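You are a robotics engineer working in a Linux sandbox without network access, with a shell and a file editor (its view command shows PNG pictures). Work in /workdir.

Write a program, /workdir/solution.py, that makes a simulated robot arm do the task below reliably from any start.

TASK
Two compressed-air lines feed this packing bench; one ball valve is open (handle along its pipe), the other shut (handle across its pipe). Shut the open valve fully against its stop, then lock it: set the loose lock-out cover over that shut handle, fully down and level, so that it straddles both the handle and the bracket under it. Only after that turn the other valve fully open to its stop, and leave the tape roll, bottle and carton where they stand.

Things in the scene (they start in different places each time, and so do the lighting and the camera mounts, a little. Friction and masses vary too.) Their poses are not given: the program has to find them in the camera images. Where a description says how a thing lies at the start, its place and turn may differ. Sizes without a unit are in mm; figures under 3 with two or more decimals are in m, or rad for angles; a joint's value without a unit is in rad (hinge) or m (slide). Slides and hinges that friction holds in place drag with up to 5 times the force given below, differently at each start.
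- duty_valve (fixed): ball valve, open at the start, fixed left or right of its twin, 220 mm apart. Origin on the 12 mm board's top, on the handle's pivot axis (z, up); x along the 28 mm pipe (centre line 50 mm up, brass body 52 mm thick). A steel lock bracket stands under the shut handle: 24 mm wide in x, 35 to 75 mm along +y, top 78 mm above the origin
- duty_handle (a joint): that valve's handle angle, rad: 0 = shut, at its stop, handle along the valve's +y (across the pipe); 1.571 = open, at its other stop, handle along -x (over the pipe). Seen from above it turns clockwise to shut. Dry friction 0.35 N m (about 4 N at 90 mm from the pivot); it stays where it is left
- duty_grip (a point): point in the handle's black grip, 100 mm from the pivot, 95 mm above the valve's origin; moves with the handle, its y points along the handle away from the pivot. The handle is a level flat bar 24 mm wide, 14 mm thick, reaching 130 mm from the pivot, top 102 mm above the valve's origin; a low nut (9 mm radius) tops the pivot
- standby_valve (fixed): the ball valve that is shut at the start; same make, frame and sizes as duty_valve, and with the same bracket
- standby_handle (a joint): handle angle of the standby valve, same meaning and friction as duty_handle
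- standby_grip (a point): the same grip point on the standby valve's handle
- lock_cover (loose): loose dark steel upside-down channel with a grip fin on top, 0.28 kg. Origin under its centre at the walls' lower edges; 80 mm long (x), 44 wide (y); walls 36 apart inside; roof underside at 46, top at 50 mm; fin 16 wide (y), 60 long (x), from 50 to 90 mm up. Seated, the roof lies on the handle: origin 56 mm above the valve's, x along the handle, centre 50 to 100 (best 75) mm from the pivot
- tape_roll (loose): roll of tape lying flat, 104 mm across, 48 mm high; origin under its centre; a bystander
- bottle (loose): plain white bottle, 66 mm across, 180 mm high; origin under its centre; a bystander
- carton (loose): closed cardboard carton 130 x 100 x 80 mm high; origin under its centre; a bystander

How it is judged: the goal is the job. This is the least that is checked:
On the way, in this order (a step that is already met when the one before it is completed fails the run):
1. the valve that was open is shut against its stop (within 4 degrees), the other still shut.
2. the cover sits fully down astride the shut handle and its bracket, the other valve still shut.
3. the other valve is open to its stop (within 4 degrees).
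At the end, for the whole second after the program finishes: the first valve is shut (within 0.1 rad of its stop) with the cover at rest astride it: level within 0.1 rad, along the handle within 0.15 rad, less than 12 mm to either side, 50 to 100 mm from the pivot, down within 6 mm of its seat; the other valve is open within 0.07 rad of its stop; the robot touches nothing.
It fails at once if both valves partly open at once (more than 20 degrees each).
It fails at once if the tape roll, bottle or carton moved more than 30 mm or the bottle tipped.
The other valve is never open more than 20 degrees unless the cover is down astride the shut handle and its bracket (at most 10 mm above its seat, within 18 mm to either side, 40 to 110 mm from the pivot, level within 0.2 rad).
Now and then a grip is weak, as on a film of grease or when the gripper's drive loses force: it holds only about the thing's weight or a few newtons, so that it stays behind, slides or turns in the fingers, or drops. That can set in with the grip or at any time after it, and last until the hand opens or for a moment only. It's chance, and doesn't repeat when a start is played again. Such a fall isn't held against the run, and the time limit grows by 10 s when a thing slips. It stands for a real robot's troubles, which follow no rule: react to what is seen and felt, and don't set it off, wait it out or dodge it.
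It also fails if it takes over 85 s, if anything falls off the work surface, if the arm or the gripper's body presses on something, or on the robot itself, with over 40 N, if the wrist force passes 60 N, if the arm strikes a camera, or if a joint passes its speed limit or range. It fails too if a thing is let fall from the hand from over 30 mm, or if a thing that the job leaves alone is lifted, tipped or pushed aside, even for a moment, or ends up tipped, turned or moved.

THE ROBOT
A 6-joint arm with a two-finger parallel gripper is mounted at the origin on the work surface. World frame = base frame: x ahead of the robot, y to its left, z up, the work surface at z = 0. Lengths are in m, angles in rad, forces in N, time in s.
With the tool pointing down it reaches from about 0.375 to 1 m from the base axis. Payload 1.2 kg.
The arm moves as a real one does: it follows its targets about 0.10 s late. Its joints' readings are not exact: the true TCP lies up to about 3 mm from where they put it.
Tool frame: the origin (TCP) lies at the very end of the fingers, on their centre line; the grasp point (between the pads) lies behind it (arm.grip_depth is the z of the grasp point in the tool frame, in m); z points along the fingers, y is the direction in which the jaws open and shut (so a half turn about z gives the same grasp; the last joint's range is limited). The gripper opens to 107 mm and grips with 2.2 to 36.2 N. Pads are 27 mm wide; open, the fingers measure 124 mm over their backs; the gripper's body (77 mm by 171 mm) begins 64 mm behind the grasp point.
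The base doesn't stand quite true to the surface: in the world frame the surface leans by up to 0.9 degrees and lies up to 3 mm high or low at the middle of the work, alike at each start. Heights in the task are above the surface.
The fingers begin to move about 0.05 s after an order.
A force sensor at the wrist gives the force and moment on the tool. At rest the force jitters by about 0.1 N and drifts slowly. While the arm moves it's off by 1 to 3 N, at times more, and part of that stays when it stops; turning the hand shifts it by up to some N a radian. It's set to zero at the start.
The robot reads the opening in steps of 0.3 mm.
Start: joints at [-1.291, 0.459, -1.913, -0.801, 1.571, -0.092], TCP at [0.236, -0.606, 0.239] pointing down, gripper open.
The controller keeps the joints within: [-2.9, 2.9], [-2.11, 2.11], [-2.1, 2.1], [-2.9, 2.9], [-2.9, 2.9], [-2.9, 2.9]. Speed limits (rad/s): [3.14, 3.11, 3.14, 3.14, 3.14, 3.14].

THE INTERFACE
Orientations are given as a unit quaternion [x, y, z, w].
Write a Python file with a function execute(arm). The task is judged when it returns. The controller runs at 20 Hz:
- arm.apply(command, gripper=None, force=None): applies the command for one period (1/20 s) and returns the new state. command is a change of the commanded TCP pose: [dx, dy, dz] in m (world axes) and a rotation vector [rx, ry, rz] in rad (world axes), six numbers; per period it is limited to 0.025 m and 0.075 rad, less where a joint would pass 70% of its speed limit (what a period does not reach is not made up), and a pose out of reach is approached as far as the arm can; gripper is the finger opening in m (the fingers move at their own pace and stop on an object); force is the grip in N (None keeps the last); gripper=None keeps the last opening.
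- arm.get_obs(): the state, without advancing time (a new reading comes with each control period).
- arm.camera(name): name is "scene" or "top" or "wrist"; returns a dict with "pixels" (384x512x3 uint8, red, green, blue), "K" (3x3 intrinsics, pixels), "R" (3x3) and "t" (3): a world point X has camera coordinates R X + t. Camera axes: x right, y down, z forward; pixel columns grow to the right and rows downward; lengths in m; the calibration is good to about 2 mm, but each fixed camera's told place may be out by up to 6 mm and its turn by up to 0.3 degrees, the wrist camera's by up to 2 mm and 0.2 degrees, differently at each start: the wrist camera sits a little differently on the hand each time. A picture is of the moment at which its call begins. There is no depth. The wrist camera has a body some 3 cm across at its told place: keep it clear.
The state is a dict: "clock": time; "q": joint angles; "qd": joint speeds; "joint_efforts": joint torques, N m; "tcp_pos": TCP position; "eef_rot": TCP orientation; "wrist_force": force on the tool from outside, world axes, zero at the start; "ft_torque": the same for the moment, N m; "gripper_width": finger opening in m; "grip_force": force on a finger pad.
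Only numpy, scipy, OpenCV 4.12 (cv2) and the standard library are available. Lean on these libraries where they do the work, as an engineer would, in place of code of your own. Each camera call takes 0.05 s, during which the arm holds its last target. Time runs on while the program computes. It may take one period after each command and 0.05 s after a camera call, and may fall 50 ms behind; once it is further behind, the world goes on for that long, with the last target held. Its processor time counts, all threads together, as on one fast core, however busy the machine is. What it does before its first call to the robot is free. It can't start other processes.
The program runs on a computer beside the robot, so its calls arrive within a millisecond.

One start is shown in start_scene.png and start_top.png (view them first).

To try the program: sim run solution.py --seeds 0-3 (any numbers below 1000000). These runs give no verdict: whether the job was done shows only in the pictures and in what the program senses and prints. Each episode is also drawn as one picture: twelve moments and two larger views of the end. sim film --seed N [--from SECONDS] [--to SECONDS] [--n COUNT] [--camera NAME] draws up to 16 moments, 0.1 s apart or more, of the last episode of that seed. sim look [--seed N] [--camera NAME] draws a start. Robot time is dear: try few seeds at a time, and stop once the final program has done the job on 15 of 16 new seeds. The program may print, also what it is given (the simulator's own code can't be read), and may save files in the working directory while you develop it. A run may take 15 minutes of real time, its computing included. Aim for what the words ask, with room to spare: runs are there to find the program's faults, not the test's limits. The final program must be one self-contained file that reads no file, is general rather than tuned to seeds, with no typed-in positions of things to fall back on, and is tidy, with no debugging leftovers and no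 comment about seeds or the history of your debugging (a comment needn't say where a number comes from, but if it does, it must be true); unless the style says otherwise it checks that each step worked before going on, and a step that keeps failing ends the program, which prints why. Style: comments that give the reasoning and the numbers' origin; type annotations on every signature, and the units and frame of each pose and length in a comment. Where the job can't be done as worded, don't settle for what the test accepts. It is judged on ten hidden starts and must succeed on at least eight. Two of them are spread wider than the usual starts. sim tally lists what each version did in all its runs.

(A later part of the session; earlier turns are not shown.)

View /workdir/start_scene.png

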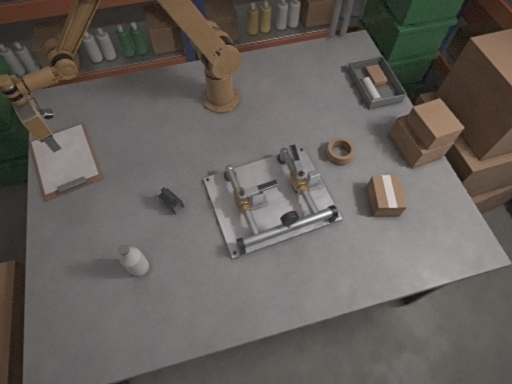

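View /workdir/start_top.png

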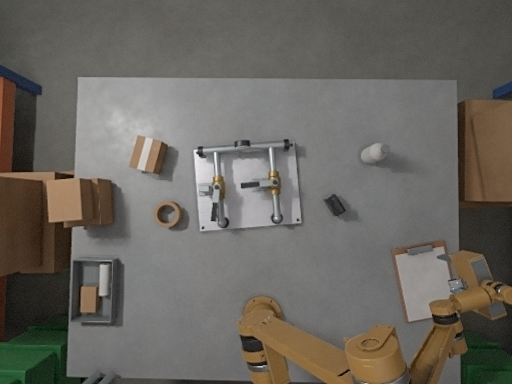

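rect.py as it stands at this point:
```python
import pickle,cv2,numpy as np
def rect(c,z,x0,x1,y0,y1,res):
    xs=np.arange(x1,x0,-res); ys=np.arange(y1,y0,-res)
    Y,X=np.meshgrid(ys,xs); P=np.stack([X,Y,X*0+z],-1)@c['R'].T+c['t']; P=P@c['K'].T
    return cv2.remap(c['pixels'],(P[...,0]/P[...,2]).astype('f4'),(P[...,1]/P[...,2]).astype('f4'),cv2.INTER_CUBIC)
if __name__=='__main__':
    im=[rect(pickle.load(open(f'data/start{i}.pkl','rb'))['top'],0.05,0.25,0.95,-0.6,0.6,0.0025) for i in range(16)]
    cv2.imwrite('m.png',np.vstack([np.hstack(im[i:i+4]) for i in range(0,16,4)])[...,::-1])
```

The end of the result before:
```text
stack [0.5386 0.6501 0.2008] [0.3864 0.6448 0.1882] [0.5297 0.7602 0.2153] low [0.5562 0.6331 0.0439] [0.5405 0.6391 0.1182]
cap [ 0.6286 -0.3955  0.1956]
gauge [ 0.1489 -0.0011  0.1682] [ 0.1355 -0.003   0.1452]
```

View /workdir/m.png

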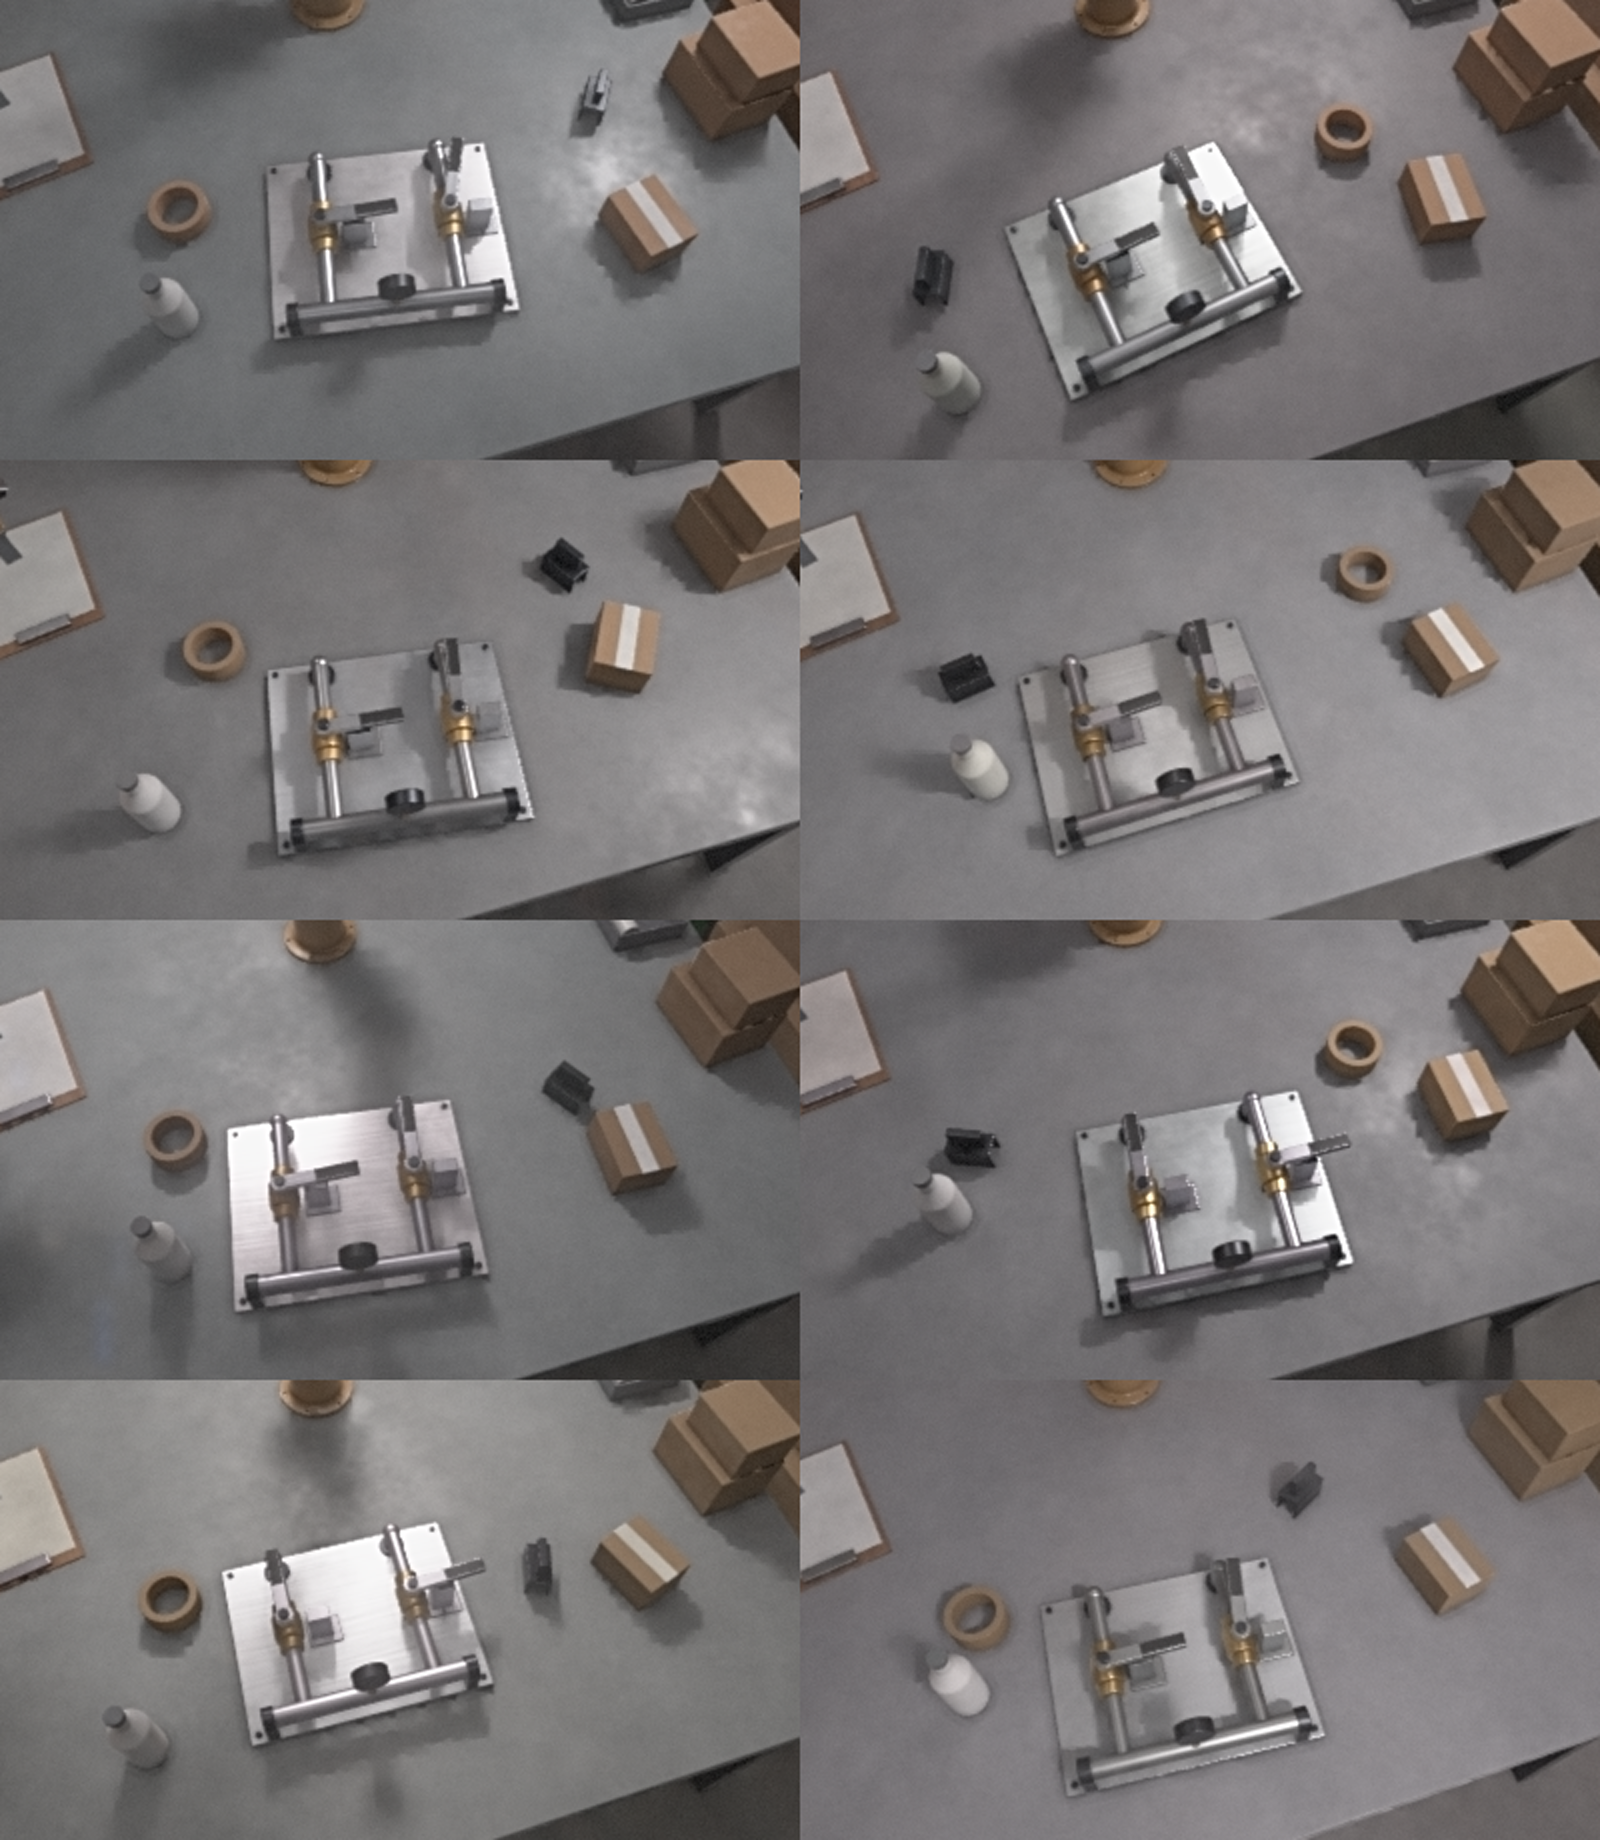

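```bash
cd /workdir; cat > solution.py <<'E'
"""Valve change-over: shut the open valve, lock it with the cover, open the other valve.

Units are m, rad, N and s. A "pose" is a 4x4 matrix that takes points of a thing's own
frame to the world (robot base) frame, unless its comment names another frame.

Frames:
  board   on the board's top, midway between the two pivots, axes as the valves'
  valve, cover, tool   as in the task description
  handle  the valve frame turned about z by the handle's angle (y along the handle)
"""
from __future__ import annotations

import itertools
from dataclasses import dataclass, field, replace
from typing import Any, Callable, Iterator, Sequence

import cv2
import numpy as np
from scipy import ndimage
from scipy.optimize import least_squares
from scipy.spatial.transform import Rotation

Array = np.ndarray
Watch = Callable[[], bool]  # called after each period of a move; True stops the move


class Failure(Exception):
    """A step cannot be done; the message says why."""


# ------------------------------------------------------------------------------ geometry

def pose_of(xyz: Sequence[float] = (0, 0, 0), rotvec: Sequence[float] = (0, 0, 0)) -> Array:
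    """Pose from a position (m) and a rotation vector (rad)."""
    pose = np.eye(4)
    pose[:3, :3] = cv2.Rodrigues(np.asarray(rotvec, float))[0]
    pose[:3, 3] = xyz
    return pose


def turn(axis: int, angle: float) -> Array:
    """Pure rotation (rad) about axis 0 (x), 1 (y) or 2 (z)."""
    return pose_of(rotvec=np.eye(3)[axis] * angle)


def nudged(pose: Array, change: Sequence[float]) -> Array:
    """The pose shifted (m) and turned about its own origin (rad), both in world axes."""
    result = pose_of(rotvec=change[3:6]) @ pose
    result[:3, 3] = pose[:3, 3] + change[:3]
    return result


def raised(pose: Array, height: float) -> Array:
    """The pose moved up by height (m, world z)."""
    return pose_of((0, 0, height)) @ pose


def change_between(start: Array, end: Array) -> Array:
    """The six numbers for which nudged(start, them) is end."""
    rotvec = Rotation.from_matrix(end[:3, :3] @ start[:3, :3].T).as_rotvec()
    return np.r_[end[:3, 3] - start[:3, 3], rotvec]


def moved(pose: Array, points: Array) -> Array:
    """Points (..., 3; m) taken through a pose."""
    return points @ pose[:3, :3].T + pose[:3, 3]


def inverse(pose: Array) -> Array:
    """The pose that undoes the given one."""
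    return np.linalg.inv(pose)


def heading(pose: Array) -> float:
    """Direction of a pose's x axis seen from above (rad)."""
    return float(np.arctan2(pose[1, 0], pose[0, 0]))


def grid(*axes: Sequence[float]) -> Array:
    """All combinations of the values on the axes, one to a row."""
    return np.stack(np.meshgrid(*axes, indexing="ij"), -1).reshape(-1, len(axes))


@dataclass
class Solid:
    """A box swollen by a radius (m), which also makes capsules and balls."""
    pose: Array
    half: Array
    radius: float = 0.0

    def at(self, pose: Array) -> Solid:
        """This solid when the frame it is given in has the pose."""
        return replace(self, pose=pose @ self.pose)

    def distance(self, points: Array) -> Array:
        """Signed distance (m) of points in the frame that the solid is given in."""
        excess = np.abs((points - self.pose[:3, 3]) @ self.pose[:3, :3]) - self.half
        return (np.linalg.norm(np.maximum(excess, 0), axis=-1)
                + np.minimum(excess.max(-1), 0) - self.radius)

    def hides(self, eye: Array, points: Array) -> Array:
        """Which points lie behind the solid, seen from eye (slab test on a box within it)."""
        half = self.half + 0.7 * self.radius - 0.0004  # shrunk, not to hide its own edges
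        start = (eye - self.pose[:3, 3]) @ self.pose[:3, :3]
        rays = (points - eye) @ self.pose[:3, :3] + 1e-12
        low, high = (-half - start) / rays, (half - start) / rays
        enter, leave = np.minimum(low, high).max(1), np.maximum(low, high).min(1)
        return (enter < leave) & (enter < 1) & (leave > 0)


def box(x: Sequence[float], y: Sequence[float], z: Sequence[float], radius: float = 0.0) -> Solid:
    """An axis-aligned solid from its (from, to) on each axis (m)."""
    spans = np.array([x, y, z], float)
    return Solid(pose_of(spans.mean(1)), np.abs(spans[:, 1] - spans[:, 0]) / 2, radius)


def clearance(points: Array, solids: Sequence[Solid]) -> float:
    """Least distance (m) from points to solids."""
    return float(min(solid.distance(points).min() for solid in solids))


# -------------------------------------------------------------------------------- models

@dataclass
class Shape:
    """What a thing looks like (edges) and the room it takes (solids), in its own frame."""
    lines: list[Array]  # polylines along sharp edges
    solids: list[Solid]
    tubes: list[tuple[Sequence[float], Sequence[float], float]] = field(default_factory=list)
    spacing: float = 0.006  # m between edge samples

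    def __post_init__(self) -> None:
        pieces = [self._sample(a, b) for line in self.lines for a, b in zip(line, line[1:])]
        self._points, self._tangents = (np.vstack(part) for part in zip(*pieces))
        self._axes = [(*self._sample(np.array(a), np.array(b)), r) for a, b, r in self.tubes]

    def _sample(self, a: Array, b: Array) -> tuple[Array, Array]:
        """Points spread along a segment, and its direction at each."""
        length = np.linalg.norm(b - a)
        count = max(1, round(length / self.spacing))
        shares = (np.arange(count)[:, None] + 0.5) / count
        return a + shares * (b - a), np.tile((b - a) / length, (count, 1))

    def edges(self, eye: Array) -> tuple[Array, Array]:
        """Edge points and tangents; a tube's outline depends on the eye (own frame)."""
        points, tangents = [self._points], [self._tangents]
        for centres, axis, radius in self._axes:
            side = np.cross(axis, centres - eye)
            side *= radius / np.linalg.norm(side, axis=1, keepdims=True)
            points += [centres + side, centres - side]
            tangents += [axis, axis]
        return np.vstack(points), np.vstack(tangents)

    def solids_at(self, pose: Array) -> list[Solid]:
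        """The solids in the world when the thing has the pose."""
        return [solid.at(pose) for solid in self.solids]


def rectangle(x: Sequence[float], y: Sequence[float], z: float) -> Array:
    """Closed level polyline from its (from, to) on x and y (m)."""
    return np.array([(x[i], y[j], z) for i, j in ((0, 0), (1, 0), (1, 1), (0, 1), (0, 0))])


def ring(x: float, y: float, z: float, radius: float) -> Array:
    """Closed level twelve-sided polyline that stands for a circle (m)."""
    a = np.linspace(0, 2 * np.pi, 13)
    return np.c_[x + radius * np.cos(a), y + radius * np.sin(a), np.full(13, z)]


BOARD_THICKNESS = 0.012
PIVOT_Y = (-0.11, 0.11)  # board frame: the right and the left valve
SHUT, OPEN = 0.0, np.pi / 2  # handle angles at the stops
HANDLE_HALF_WIDTH = 0.012
SEAT = pose_of((0, 0.075, 0.056), (0, 0, np.pi / 2))  # the seated cover, valve frame


def board_shape() -> Shape:
    """The fixture less its handles. Sizes that the task omits were measured in pictures."""
    lines = [rectangle((-0.17, 0.17), (-0.21, 0.21), 0)]
    lines += [ring(x, y, 0.003, 0.006) for x in (-0.155, 0.155) for y in (-0.195, 0.195)]
    tubes = [((0.155, -0.155, 0.05), (0.155, 0.155, 0.05), 0.018)]  # manifold
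    solids = [box((-0.17, 0.17), (-0.21, 0.21), (-BOARD_THICKNESS, 0)),
              box((0.155, 0.155), (-0.165, 0.165), (0.02, 0.05), 0.022),  # manifold
              box((0.15, 0.15), (-0.012, 0.012), (0.12, 0.155), 0.022)]  # gauge
    arch = np.linspace(0.2, np.pi - 0.2, 8)
    for y in PIVOT_Y:
        lines += [ring(0, y, 0.111, 0.009),  # nut
                  rectangle((-0.012, 0.012), (y + 0.035, y + 0.075), 0.078)]  # bracket
        for x in (-0.048, 0.048):  # ends of the brass collars
            lines.append(np.c_[np.full(8, x), y + 0.021 * np.cos(arch),
                               0.05 + 0.021 * np.sin(arch)])
        tubes += [((-0.135, y, 0.05), (-0.052, y, 0.05), 0.014),
                  ((0.052, y, 0.05), (0.13, y, 0.05), 0.014),
                  ((-0.026, y, 0.05), (0.026, y, 0.05), 0.026)]
        solids += [box((-0.145, 0.155), (y, y), (0.05, 0.05), 0.015),  # pipe
                   box((-0.145, -0.145), (y, y), (0, 0.05), 0.016),  # its leg
                   box((-0.026, 0.026), (y, y), (0.02, 0.05), 0.026),  # brass body
                   box((0, 0), (y, y), (0.05, 0.096), 0.015),  # stem, hub and nut
                   box((-0.012, 0.012), (y + 0.035, y + 0.075), (0, 0.078))]
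    return Shape(lines, solids, tubes, 0.008)


def handle_shape() -> Shape:
    """The bar, with the border of its black grip (seen 60 mm from the pivot)."""
    w = HANDLE_HALF_WIDTH
    lines = [np.array([(-w, 0.02, z), (-w, 0.13, z), (w, 0.13, z), (w, 0.02, z)])
             for z in (0.088, 0.102)]
    lines.append(np.array([(-w, 0.06, 0.102), (w, 0.06, 0.102)]))
    return Shape(lines, [box((-w, w), (0, 0.13), (0.088, 0.102))], spacing=0.004)


def cover_shape() -> Shape:
    """The channel and its fin."""
    profile = np.array([(-22, 0), (-22, 50), (22, 50), (22, 0), (18, 0), (18, 46),
                        (-18, 46), (-18, 0), (-22, 0)]) / 1000  # (y, z)
    lines = [np.c_[np.full(9, x), profile] for x in (-0.04, 0.04)]
    lines += [np.array([(-0.04, y, z), (0.04, y, z)]) for y, z in profile[:4]]
    lines += [rectangle((-0.03, 0.03), (-0.008, 0.008), z) for z in (0.05, 0.09)]
    lines += [np.array([(x, y, 0.05), (x, y, 0.09)])
              for x in (-0.03, 0.03) for y in (-0.008, 0.008)]
    solids = [box((-0.04, 0.04), (s * 0.018, s * 0.022), (0, 0.05)) for s in (-1, 1)]
    solids += [box((-0.04, 0.04), (-0.022, 0.022), (0.046, 0.05)),
               box((-0.03, 0.03), (-0.008, 0.008), (0.049, 0.09))]
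    return Shape(lines, solids, spacing=0.005)


BOARD, HANDLE, COVER = board_shape(), handle_shape(), cover_shape()
BOTTLE = Shape([ring(0, 0, 0.18, 0.015), ring(0, 0, 0, 0.033)],
               [box((0, 0), (0, 0), (0, 0.15), 0.033)],
               [((0, 0, 0.005), (0, 0, 0.12), 0.033)], 0.008)
# Points spread over the cover's faces (cover frame), for clearance and for its shade.
COVER_POINTS = np.vstack([grid(np.linspace(-0.04, 0.04, 5), (-0.022, 0.022), (0, 0.025, 0.05)),
                          grid(np.linspace(-0.03, 0.03, 4), (-0.008, 0.008), (0.07, 0.09))])
COVER_CENTRE = np.array([0, 0, 0.045])

FINGER_HALF_WIDTH = 0.0135  # along tool x
FINGER_THICKNESS = 0.0085  # (124 - 107) / 2 mm
FINGER_LENGTH = 0.0755  # TCP to the gripper's body
WIDE_OPEN = 0.107


def finger_solids(opening: float) -> list[Solid]:
    """The two fingers (tool frame), a little oversize because they thicken to the root."""
    return [box((-0.016, 0.016), (s * (opening / 2 - 0.001), s * (opening / 2 + 0.013)),
                (-FINGER_LENGTH, 0.002)) for s in (-1, 1)]


def hand_points(opening: float) -> Array:
    """Points on the fingers, the gripper's body and the wrist camera (tool frame)."""
    across = [s * (opening / 2 + t) for s in (-1, 1) for t in (0, FINGER_THICKNESS)]
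    return np.vstack([
        grid((-FINGER_HALF_WIDTH, FINGER_HALF_WIDTH), across, (0, -0.02, -0.04, -0.06)),
        grid(np.linspace(-0.0385, 0.0385, 4), np.linspace(-0.0855, 0.0855, 8),
             (-FINGER_LENGTH, -0.11)),
        grid((0.065, 0.103), (-0.01, 0.028), (-0.14,))])


# -------------------------------------------------------------------------------- vision

Placed = tuple[Shape, Array]  # a shape and its pose


class View:
    """One picture with its calibration, prepared for edge matching."""

    def __init__(self, shot: dict[str, Array], hand: Sequence[Solid] = ()) -> None:
        self.pixels, self.intrinsics = shot["pixels"], shot["K"]
        self.from_world = np.eye(4)  # world frame to camera frame
        self.from_world[:3, :3], self.from_world[:3, 3] = shot["R"], shot["t"]
        self.hand = list(hand)  # solids that hide part of the picture, world frame
        # In the wrist pictures the gripper's body fills the rows below 320.
        self.last_row = 320 if hand else self.pixels.shape[0] - 2
        # Log brightness makes an edge equally strong in light and in shade.
        grey = cv2.cvtColor(self.pixels, cv2.COLOR_RGB2GRAY)
        self.shade = cv2.GaussianBlur(np.log(grey.astype(np.float32) + 20), (0, 0), 0.7)
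        self.slope = [cv2.Sobel(self.shade, -1, *order, scale=1 / 8) for order in ((1, 0), (0, 1))]
        # Edge direction as a doubled angle, so that dark-light and light-dark count alike;
        # its length saturates at 1 and is blurred to forgive a pixel or two.
        gx, gy = self.slope
        power = gx * gx + gy * gy + 0.025 ** 2
        self.doubled = [cv2.GaussianBlur(part / power, (0, 0), 1.5 if hand else 0.6)
                        for part in (gx * gx - gy * gy, 2 * gx * gy)]

    @property
    def eye(self) -> Array:
        """The camera's position (m, world)."""
        return -self.from_world[:3, :3].T @ self.from_world[:3, 3]

    def project(self, points: Array) -> Array:
        """Pixel (column, row) of world points."""
        rays = moved(self.from_world, points) @ self.intrinsics.T
        return rays[..., :2] / np.maximum(rays[..., 2:], 1e-3)

    def read(self, image: Array, pixels: Array) -> Array:
        """An image's interpolated values at pixels (rows x columns x 2)."""
        return cv2.remap(image, pixels.astype(np.float32), None, cv2.INTER_LINEAR)

    def in_sight(self, points: Array, others: Sequence[Solid] = ()) -> Array:
        """Which world points are in the picture and hidden by nothing known."""
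        column, row = self.project(points).T
        seen = (column > 2) & (column < self.pixels.shape[1] - 3) & (row > 2) & (row < self.last_row)
        eye = self.eye
        for solid in itertools.chain(self.hand, others):
            seen &= ~solid.hides(eye, points)
        return seen

    def outline(self, shape: Shape, pose: Array, others: Sequence[Solid]) -> tuple[Array, Array]:
        """A thing's visible edge points (own frame) and their unit normals in the picture."""
        points, tangents = shape.edges(moved(inverse(pose), self.eye))
        seen = self.in_sight(moved(pose, points), [*shape.solids_at(pose), *others])
        points, tangents = points[seen], tangents[seen]
        along = (self.project(moved(pose, points + 0.001 * tangents))
                 - self.project(moved(pose, points)))
        along /= np.linalg.norm(along, axis=1, keepdims=True) + 1e-9
        return points, along[:, ::-1] * (1, -1)

    def match(self, shape: Shape, pose: Array, shifts: Array,
              others: Sequence[Solid] = ()) -> Array:
        """How well the edges fit (1 perfect, 0 chance) for each world shift (m) of the pose."""
        points, normals = self.outline(shape, pose, others)
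        if len(points) < 10:
            return np.zeros(len(shifts))
        pixels = self.project(moved(pose, points) + shifts[:, None])
        nx, ny = normals.T
        return (self.read(self.doubled[0], pixels) @ (nx * nx - ny * ny)
                + self.read(self.doubled[1], pixels) @ (2 * nx * ny)) / len(points)

    def edge_offsets(self, pixels: Array, normals: Array, reach: float) -> tuple[Array, Array]:
        """Distance (px) along each normal to the likeliest edge within reach, and its weight."""
        steps = np.arange(-reach, reach + 0.1, 0.25)
        probes = pixels[:, None] + steps[:, None] * normals[:, None]
        gx, gy = (self.read(part, probes) for part in self.slope)
        nx, ny = normals[:, :1], normals[:, 1:]
        strength = np.abs(gx * nx + gy * ny) - np.abs(gx * ny - gy * nx)
        peaks = strength == ndimage.maximum_filter1d(strength, 5, axis=1)
        peaks[:, [0, -1]] = False
        merit = peaks * np.tanh(np.maximum(strength, 0) / 0.06)
        best = np.argmax(merit * np.exp(-(steps / reach) ** 2), axis=1)
        return steps[best], merit[np.arange(len(best)), best]


NO_SHIFT = np.zeros((1, 3))


def refine(views: Sequence[View], scene: Callable[[Array], list[Placed]], spread: Sequence[float],
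           reaches: Sequence[float] = (6, 4, 3, 2), others: Sequence[Solid] = ()) -> Array:
    """Parameters for which the scene's edges lie on the pictures' edges.

    scene(zeros) is the first guess and spread says how far each parameter may be off.
    Each round pairs model points with edges within a reach (px), then solves robustly.
    """
    spread = np.asarray(spread, float)
    params = np.zeros(len(spread))
    for reach in reaches:
        placed = scene(params)
        probed = [scene(params + 0.01 * step) for step in np.diag(spread)]
        # Unknowns are in units of spread; the first rows pull them towards the guess.
        rows, wanted = [], []
        for view, (index, (shape, pose)) in itertools.product(views, enumerate(placed)):
            hiding = [solid for k, (s, p) in enumerate(placed) if k != index
                      for solid in s.solids_at(p)]
            points, normals = view.outline(shape, pose, [*hiding, *others])
            if not len(points):
                continue
            pixels = view.project(moved(pose, points))
            offsets, weights = view.edge_offsets(pixels, normals, reach)
            slopes = [((view.project(moved(p[index][1], points)) - pixels) * normals).sum(1) / 0.01
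                      for p in probed]
            rows.append(np.transpose(slopes) * weights[:, None])
            wanted.append(offsets * weights)
        if not rows:
            break
        # The prior is weighted up because neighbouring edge points share their errors.
        matrix = np.vstack([*rows, np.tile(np.eye(len(spread)), (6, 1))])
        target = np.concatenate([*wanted, np.tile(-params / spread, 6)])
        step = least_squares(lambda x: matrix @ x - target, np.zeros(len(spread)),
                             lambda x: matrix.copy(), loss="soft_l1", f_scale=reach / 5,
                             xtol=1e-3, ftol=1e-4).x
        params = params + step * spread
    return params


def refine_pose(views: Sequence[View], shape: Shape, pose: Array, spread: Sequence[float],
                reaches: Sequence[float] = (6, 4, 3, 2), others: Sequence[Solid] = ()) -> Array:
    """One thing's pose fitted to the pictures; spread is in world axes (3 m, 3 rad)."""
    return nudged(pose, refine(views, lambda x: [(shape, nudged(pose, x))], spread, reaches, others))


def fit_quality(views: Sequence[View], shape: Shape, pose: Array,
                others: Sequence[Solid] = ()) -> float:
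    """Mean edge match of a thing at a pose."""
    return float(np.mean([view.match(shape, pose, NO_SHIFT, others)[0] for view in views]))


def level_shifts(reach: float, step: float) -> Array:
    """A square of level shifts (m, world), reach to each side."""
    steps = np.arange(-reach, reach + step / 2, step)
    return grid(steps, steps, (0,))


def best_pose(views: Sequence[View], shape: Shape, poses: Sequence[Array], shifts: Array,
              others: Sequence[Solid] = ()) -> tuple[float, Array]:
    """The best edge match over all poses and world shifts (m), and the pose that gives it."""
    scores = np.array([np.mean([view.match(shape, pose, shifts, others) for view in views], 0)
                       for pose in poses])
    i, j = np.unravel_index(scores.argmax(), scores.shape)
    return float(scores[i, j]), pose_of(shifts[j]) @ poses[i]


# The bench in front of the robot, as a map whose cells are world (x, y), 4 mm apart.
CELL = 0.004
MAP_XY = np.stack(np.meshgrid(np.arange(0.22, 1.0, CELL), np.arange(-0.62, 0.62, CELL),
                              indexing="ij"), -1)


def map_points(height: float) -> Array:
    """The map's cells as world points at a height (m)."""
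    return np.dstack([MAP_XY, np.full(MAP_XY.shape[:2], height)])


def bench_map(view: View, image: Array, height: float) -> Array:
    """An image resampled on the map, true for what lies at the height (m)."""
    return view.read(image, view.project(map_points(height)))


def map_peaks(score: Array, count: int, apart: float) -> Array:
    """World (x, y) of a map's highest local maxima, at least `apart` m from each other."""
    peaks = score == ndimage.maximum_filter(score, 2 * int(apart / CELL) + 1)
    return MAP_XY[peaks][np.argsort(-score[peaks])[:count]]


def find_board(top: View) -> Array:
    """The board's pose from the top picture, starting from the two brass bodies."""
    red, green, blue = np.moveaxis(bench_map(top, top.pixels, 0.07).astype(np.float32), -1, 0)
    # Brass is yellow; cardboard is redder, and is the more suppressed by the red term.
    yellow = np.maximum(green - blue - 0.7 * np.abs(red - green), 0) / (green + 20)
    blobs = ndimage.gaussian_filter(yellow, 0.02 / CELL) - ndimage.gaussian_filter(yellow, 0.05 / CELL)
    guesses = []
    for right, left in itertools.permutations(map_peaks(blobs, 6, 0.06), 2):
        dx, dy = left - right
        if abs(np.hypot(dx, dy) - 0.22) < 0.03:
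            centre = (*(left + right) / 2, BOARD_THICKNESS)
            poses = [pose_of(centre, (0, 0, np.arctan2(-dx, dy) + a))
                     for a in np.arange(-0.18, 0.19, 0.02)]
            guesses.append(best_pose([top], BOARD, poses, level_shifts(0.028, 0.004)))
    if not guesses:
        raise Failure("no two brass valve bodies 220 mm apart are to be seen")
    return level_fit(top, max(guesses, key=lambda guess: guess[0])[1])


def level_fit(view: View, board: Array) -> Array:
    """The board's pose fitted in a fixed camera, which cannot tell its height or lean."""
    return refine_pose([view], BOARD, board, (0.01, 0.01, 1e-5, 1e-5, 1e-5, 0.03), (2, 1.5, 1.5))


def off_board(board: Array, margin: float) -> Array:
    """Which cells of the map lie more than margin (m) from the board."""
    return BOARD.solids[0].at(board).distance(map_points(0.005)) > margin


def brown_mask(view: View, height: float) -> Array:
    """Which cells of the map show cardboard (or anything else strongly coloured)."""
    return bench_map(view, cv2.cvtColor(view.pixels, cv2.COLOR_RGB2HSV)[..., 1].copy(), height) > 70


def find_cardboard(top: View, board: Array) -> list[Solid]:
    """Boxes round the carton and the tape roll, all taken to be as high as the carton."""
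    mask = (brown_mask(top, 0.06) & off_board(board, 0.0)).astype(np.uint8)
    mask = cv2.morphologyEx(mask, cv2.MORPH_OPEN, np.ones((3, 3)))
    solids = []
    for contour in cv2.findContours(mask, cv2.RETR_EXTERNAL, cv2.CHAIN_APPROX_SIMPLE)[0]:
        corners = MAP_XY[contour[:, 0, 1], contour[:, 0, 0]].astype(np.float32)
        (x, y), size, degrees = cv2.minAreaRect(corners)
        solids.append(Solid(pose_of((x, y, 0.04), (0, 0, np.radians(degrees))),
                            np.r_[np.array(size) / 2 + CELL, 0.04]))
    return solids


def contrast_map(view: View, height: float) -> Array:
    """How much lighter (log brightness) each cell is than the bench round it."""
    shade = bench_map(view, view.shade, height)
    # medianBlur wants bytes; log brightness spans 3 to 5.6.
    bench = cv2.medianBlur(np.clip((shade - 3) * 95, 0, 255).astype(np.uint8), 41) / 95 + 3
    return ndimage.gaussian_filter(shade - bench, 0.012 / CELL)


def find_bottle(fixed: Sequence[View], board: Array) -> Array:
    """The bottle's pose: of the light, colourless spots, the one with a bottle's outline."""
    light = sum(contrast_map(view, 0.1) for view in fixed)
    light *= off_board(board, 0.02) & ~brown_mask(fixed[0], 0.1)
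    guesses = [best_pose(fixed, BOTTLE, [pose_of((x, y, 0))], level_shifts(0.032, 0.004))
               for x, y in map_peaks(light, 12, 0.04)]
    free = [g for g in guesses if clearance(g[1][:3, 3], BOARD.solids_at(board)) > 0.02]
    return max(free or guesses, key=lambda guess: guess[0])[1]


def spot_cover(fixed: Sequence[View], board: Array) -> list[Array]:
    """Rough poses at which the cover may stand on the bench, the likeliest first."""
    darks = [-contrast_map(view, 0.045) for view in fixed]
    dark = sum(darks) * (off_board(board, 0.01) & ~brown_mask(fixed[0], 0.045))
    guesses = []
    for x, y in map_peaks(dark, 6, 0.04):
        poses = [pose_of((x, y, 0), (0, 0, a)) for a in np.arange(0, np.pi, np.pi / 18)]
        score, pose = best_pose(fixed, COVER, poses, level_shifts(0.018, 0.003))
        depth = dark[tuple(np.round((np.array([x, y]) - MAP_XY[0, 0]) / CELL).astype(int))]
        guesses.append((score + 0.3 * depth, pose))
    return [pose for _, pose in sorted(guesses, key=lambda guess: -guess[0])]
E
cat > dv.py <<'E'
import cv2,numpy as np,pickle,time
from solution import *
np.set_printoptions(precision=4,suppress=True,linewidth=200)
def draw(view,placed,k=2,others=()):
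    im=cv2.resize(view.pixels,None,fx=k,fy=k,interpolation=cv2.INTER_CUBIC)
    for i,(s,p) in enumerate(placed):
        pts,_=view.outline(s,p,[so for j,(a,b) in enumerate(placed) if j!=i for so in a.solids_at(b)]+list(others))
        for u in view.project(moved(p,pts)): cv2.circle(im,tuple(int(v) for v in np.round(((u+.5)*k-.5)*4)),3,(255,0,0) if i%2==0 else (0,255,0),-1,cv2.LINE_AA,2)
    return im
def sheet(ims,n,f='m.png'):
    ims=list(ims)
    while len(ims)%n: ims.append(ims[0]*0)
    cv2.imwrite(f,np.vstack([np.hstack(ims[i:i+n]) for i in range(0,len(ims),n)])[...,::-1])
E
cat > t4.py <<'E'
from dv import *
ims=[]
for i in range(16):
    d=pickle.load(open(f'data/start{i}.pkl','rb'));t0=time.process_time()
    top,sc=View(d['top']),View(d['scene'])
    b=find_board(top);t1=time.process_time()
    s,b2=best_pose([sc],BOARD,[b],level_shifts(.02,.002));b2=level_fit(sc,b2)
    sc.from_world=sc.from_world@b2@inverse(b)
    bo=find_bottle([top,sc],b);cs=spot_cover([top,sc],b);cb=find_cardboard(top,b)
    print(i,b[:2,3],'%.3f q %.2f %.2f'%(heading(b),fit_quality([top],BOARD,b),s),(b2-b)[:2,3],'bot',bo[:2,3],'%.2f'%fit_quality([top,sc],BOTTLE,bo),'cov',cs[0][:2,3],np.array([fit_quality([top,sc],COVER,c) for c in cs[:3]]),len(cb),'%.2f %.2f'%(t1-t0,time.process_time()-t1))
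    ims.append(draw(top,[(BOARD,b),(BOTTLE,bo),(COVER,cs[0])])[170:490,220:860])
sheet(ims,3)
E
OMP_NUM_THREADS=1 python3 t4.py
```

View /workdir/m.png

```text
0 [ 0.579  -0.0199] -0.162 q 0.50 0.47 [-0.0141  0.0013] bot [ 0.636 -0.404] 0.57 cov [ 1.008 -0.541] [0.3661 0.053  0.4721] 5 0.60 0.53
1 [ 0.5902 -0.0796] 0.062 q 0.33 0.40 [-0.0112 -0.0122] bot [ 0.712 -0.436] 0.45 cov [ 1.002 -0.442] [0.1081 0.0624 0.049 ] 5 0.34 0.41
2 [ 0.669  -0.0484] -0.182 q 0.35 0.36 [0.0097 0.0044] bot [ 0.688 -0.448] 0.49 cov [ 1.002 -0.602] [0.2919 0.4333 0.203 ] 5 0.51 0.42
3 [ 0.6221 -0.1099] -0.025 q 0.35 0.37 [-0.0044  0.0055] bot [ 0.644 -0.408] 0.65 cov [ 1.011 -0.586] [0.2388 0.5011 0.2021] 6 0.45 0.43
4 [ 0.6138 -0.0806] -0.161 q 0.43 0.46 [-0.0046 -0.0071] bot [ 0.644 -0.4  ] 0.46 cov [ 0.996 -0.413] [0.197  0.0446 0.381 ] 6 0.26 0.45
5 [ 0.6643 -0.0078] -0.063 q 0.49 0.54 [-0.0013 -0.0039] bot [ 0.58  -0.444] 0.57 cov [ 0.978 -0.626] [0.0466 0.4623 0.3048] 6 0.49 0.43
6 [ 0.5712 -0.0767] 0.010 q 0.38 0.43 [-0.0018  0.0002] bot [ 0.68  -0.464] 0.39 cov [ 0.987 -0.519] [0.0402 0.0498 0.4529] 6 0.25 0.46
7 [ 0.6609 -0.0862] -0.115 q 0.43 0.38 [-0.0029  0.0046] bot [ 0.6   -0.424] 0.49 cov [ 0.996 -0.445] [0.1665 0.0368 0.3088] 6 0.54 0.46
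8 [0.5882 0.0737] 0.088 q 0.55 0.47 [0.0071 0.0005] bot [ 0.604 -0.456] 0.44 cov [ 0.986 -0.632] [0.1392 0.4532 0.2087] 6 0.44 0.44
9 [ 0.5411 -0.1005] 0.081 q 0.49 0.44 [-0.0105  0.0027] bot [ 0.68  -0.392] 0.52 cov [ 1.011 -0.518] [0.254  0.0461 0.4024] 5 0.22 0.41
10 [ 0.6021 -0.0041] -0.144 q 0.36 0.44 [0.0075 0.005 ] bot [ 0.712 -0.44 ] 0.53 cov [ 0.999 -0.577] [0.2387 0.322  0.4275] 6 0.22 0.43
11 [ 0.6632 -0.0856] -0.106 q 0.38 0.44 [ 0.0048 -0.0059] bot [ 0.676 -0.428] 0.53 cov [ 1.002 -0.502] [0.1978 0.0574 0.3206] 5 0.53 0.44
12 [ 0.5436 -0.0579] -0.113 q 0.45 0.44 [ 0.0042 -0.0061] bot [ 0.716 -0.436] 0.35 cov [ 0.999 -0.602] [0.3419 0.3979 0.2524] 6 0.24 0.45
13 [0.681  0.0074] 3.034 q 0.37 0.35 [-0.0021 -0.0027] bot [ 0.668 -0.392] 0.51 cov [ 0.999 -0.45 ] [0.1961 0.0416 0.4178] 6 0.30 0.43
14 [0.6884 0.0315] -2.988 q 0.36 0.28 [-0.0135  0.0008] bot [ 0.66  -0.412] 0.46 cov [ 1.008 -0.602] [0.0664 0.374  0.1849] 4 0.26 0.44
15 [ 0.5637 -0.1049] -0.067 q 0.35 0.33 [0.0036 0.0027] bot [ 0.728 -0.412] 0.45 cov [ 1.005 -0.454] [0.2924 0.038  0.4292] 5 0.22 0.43
```

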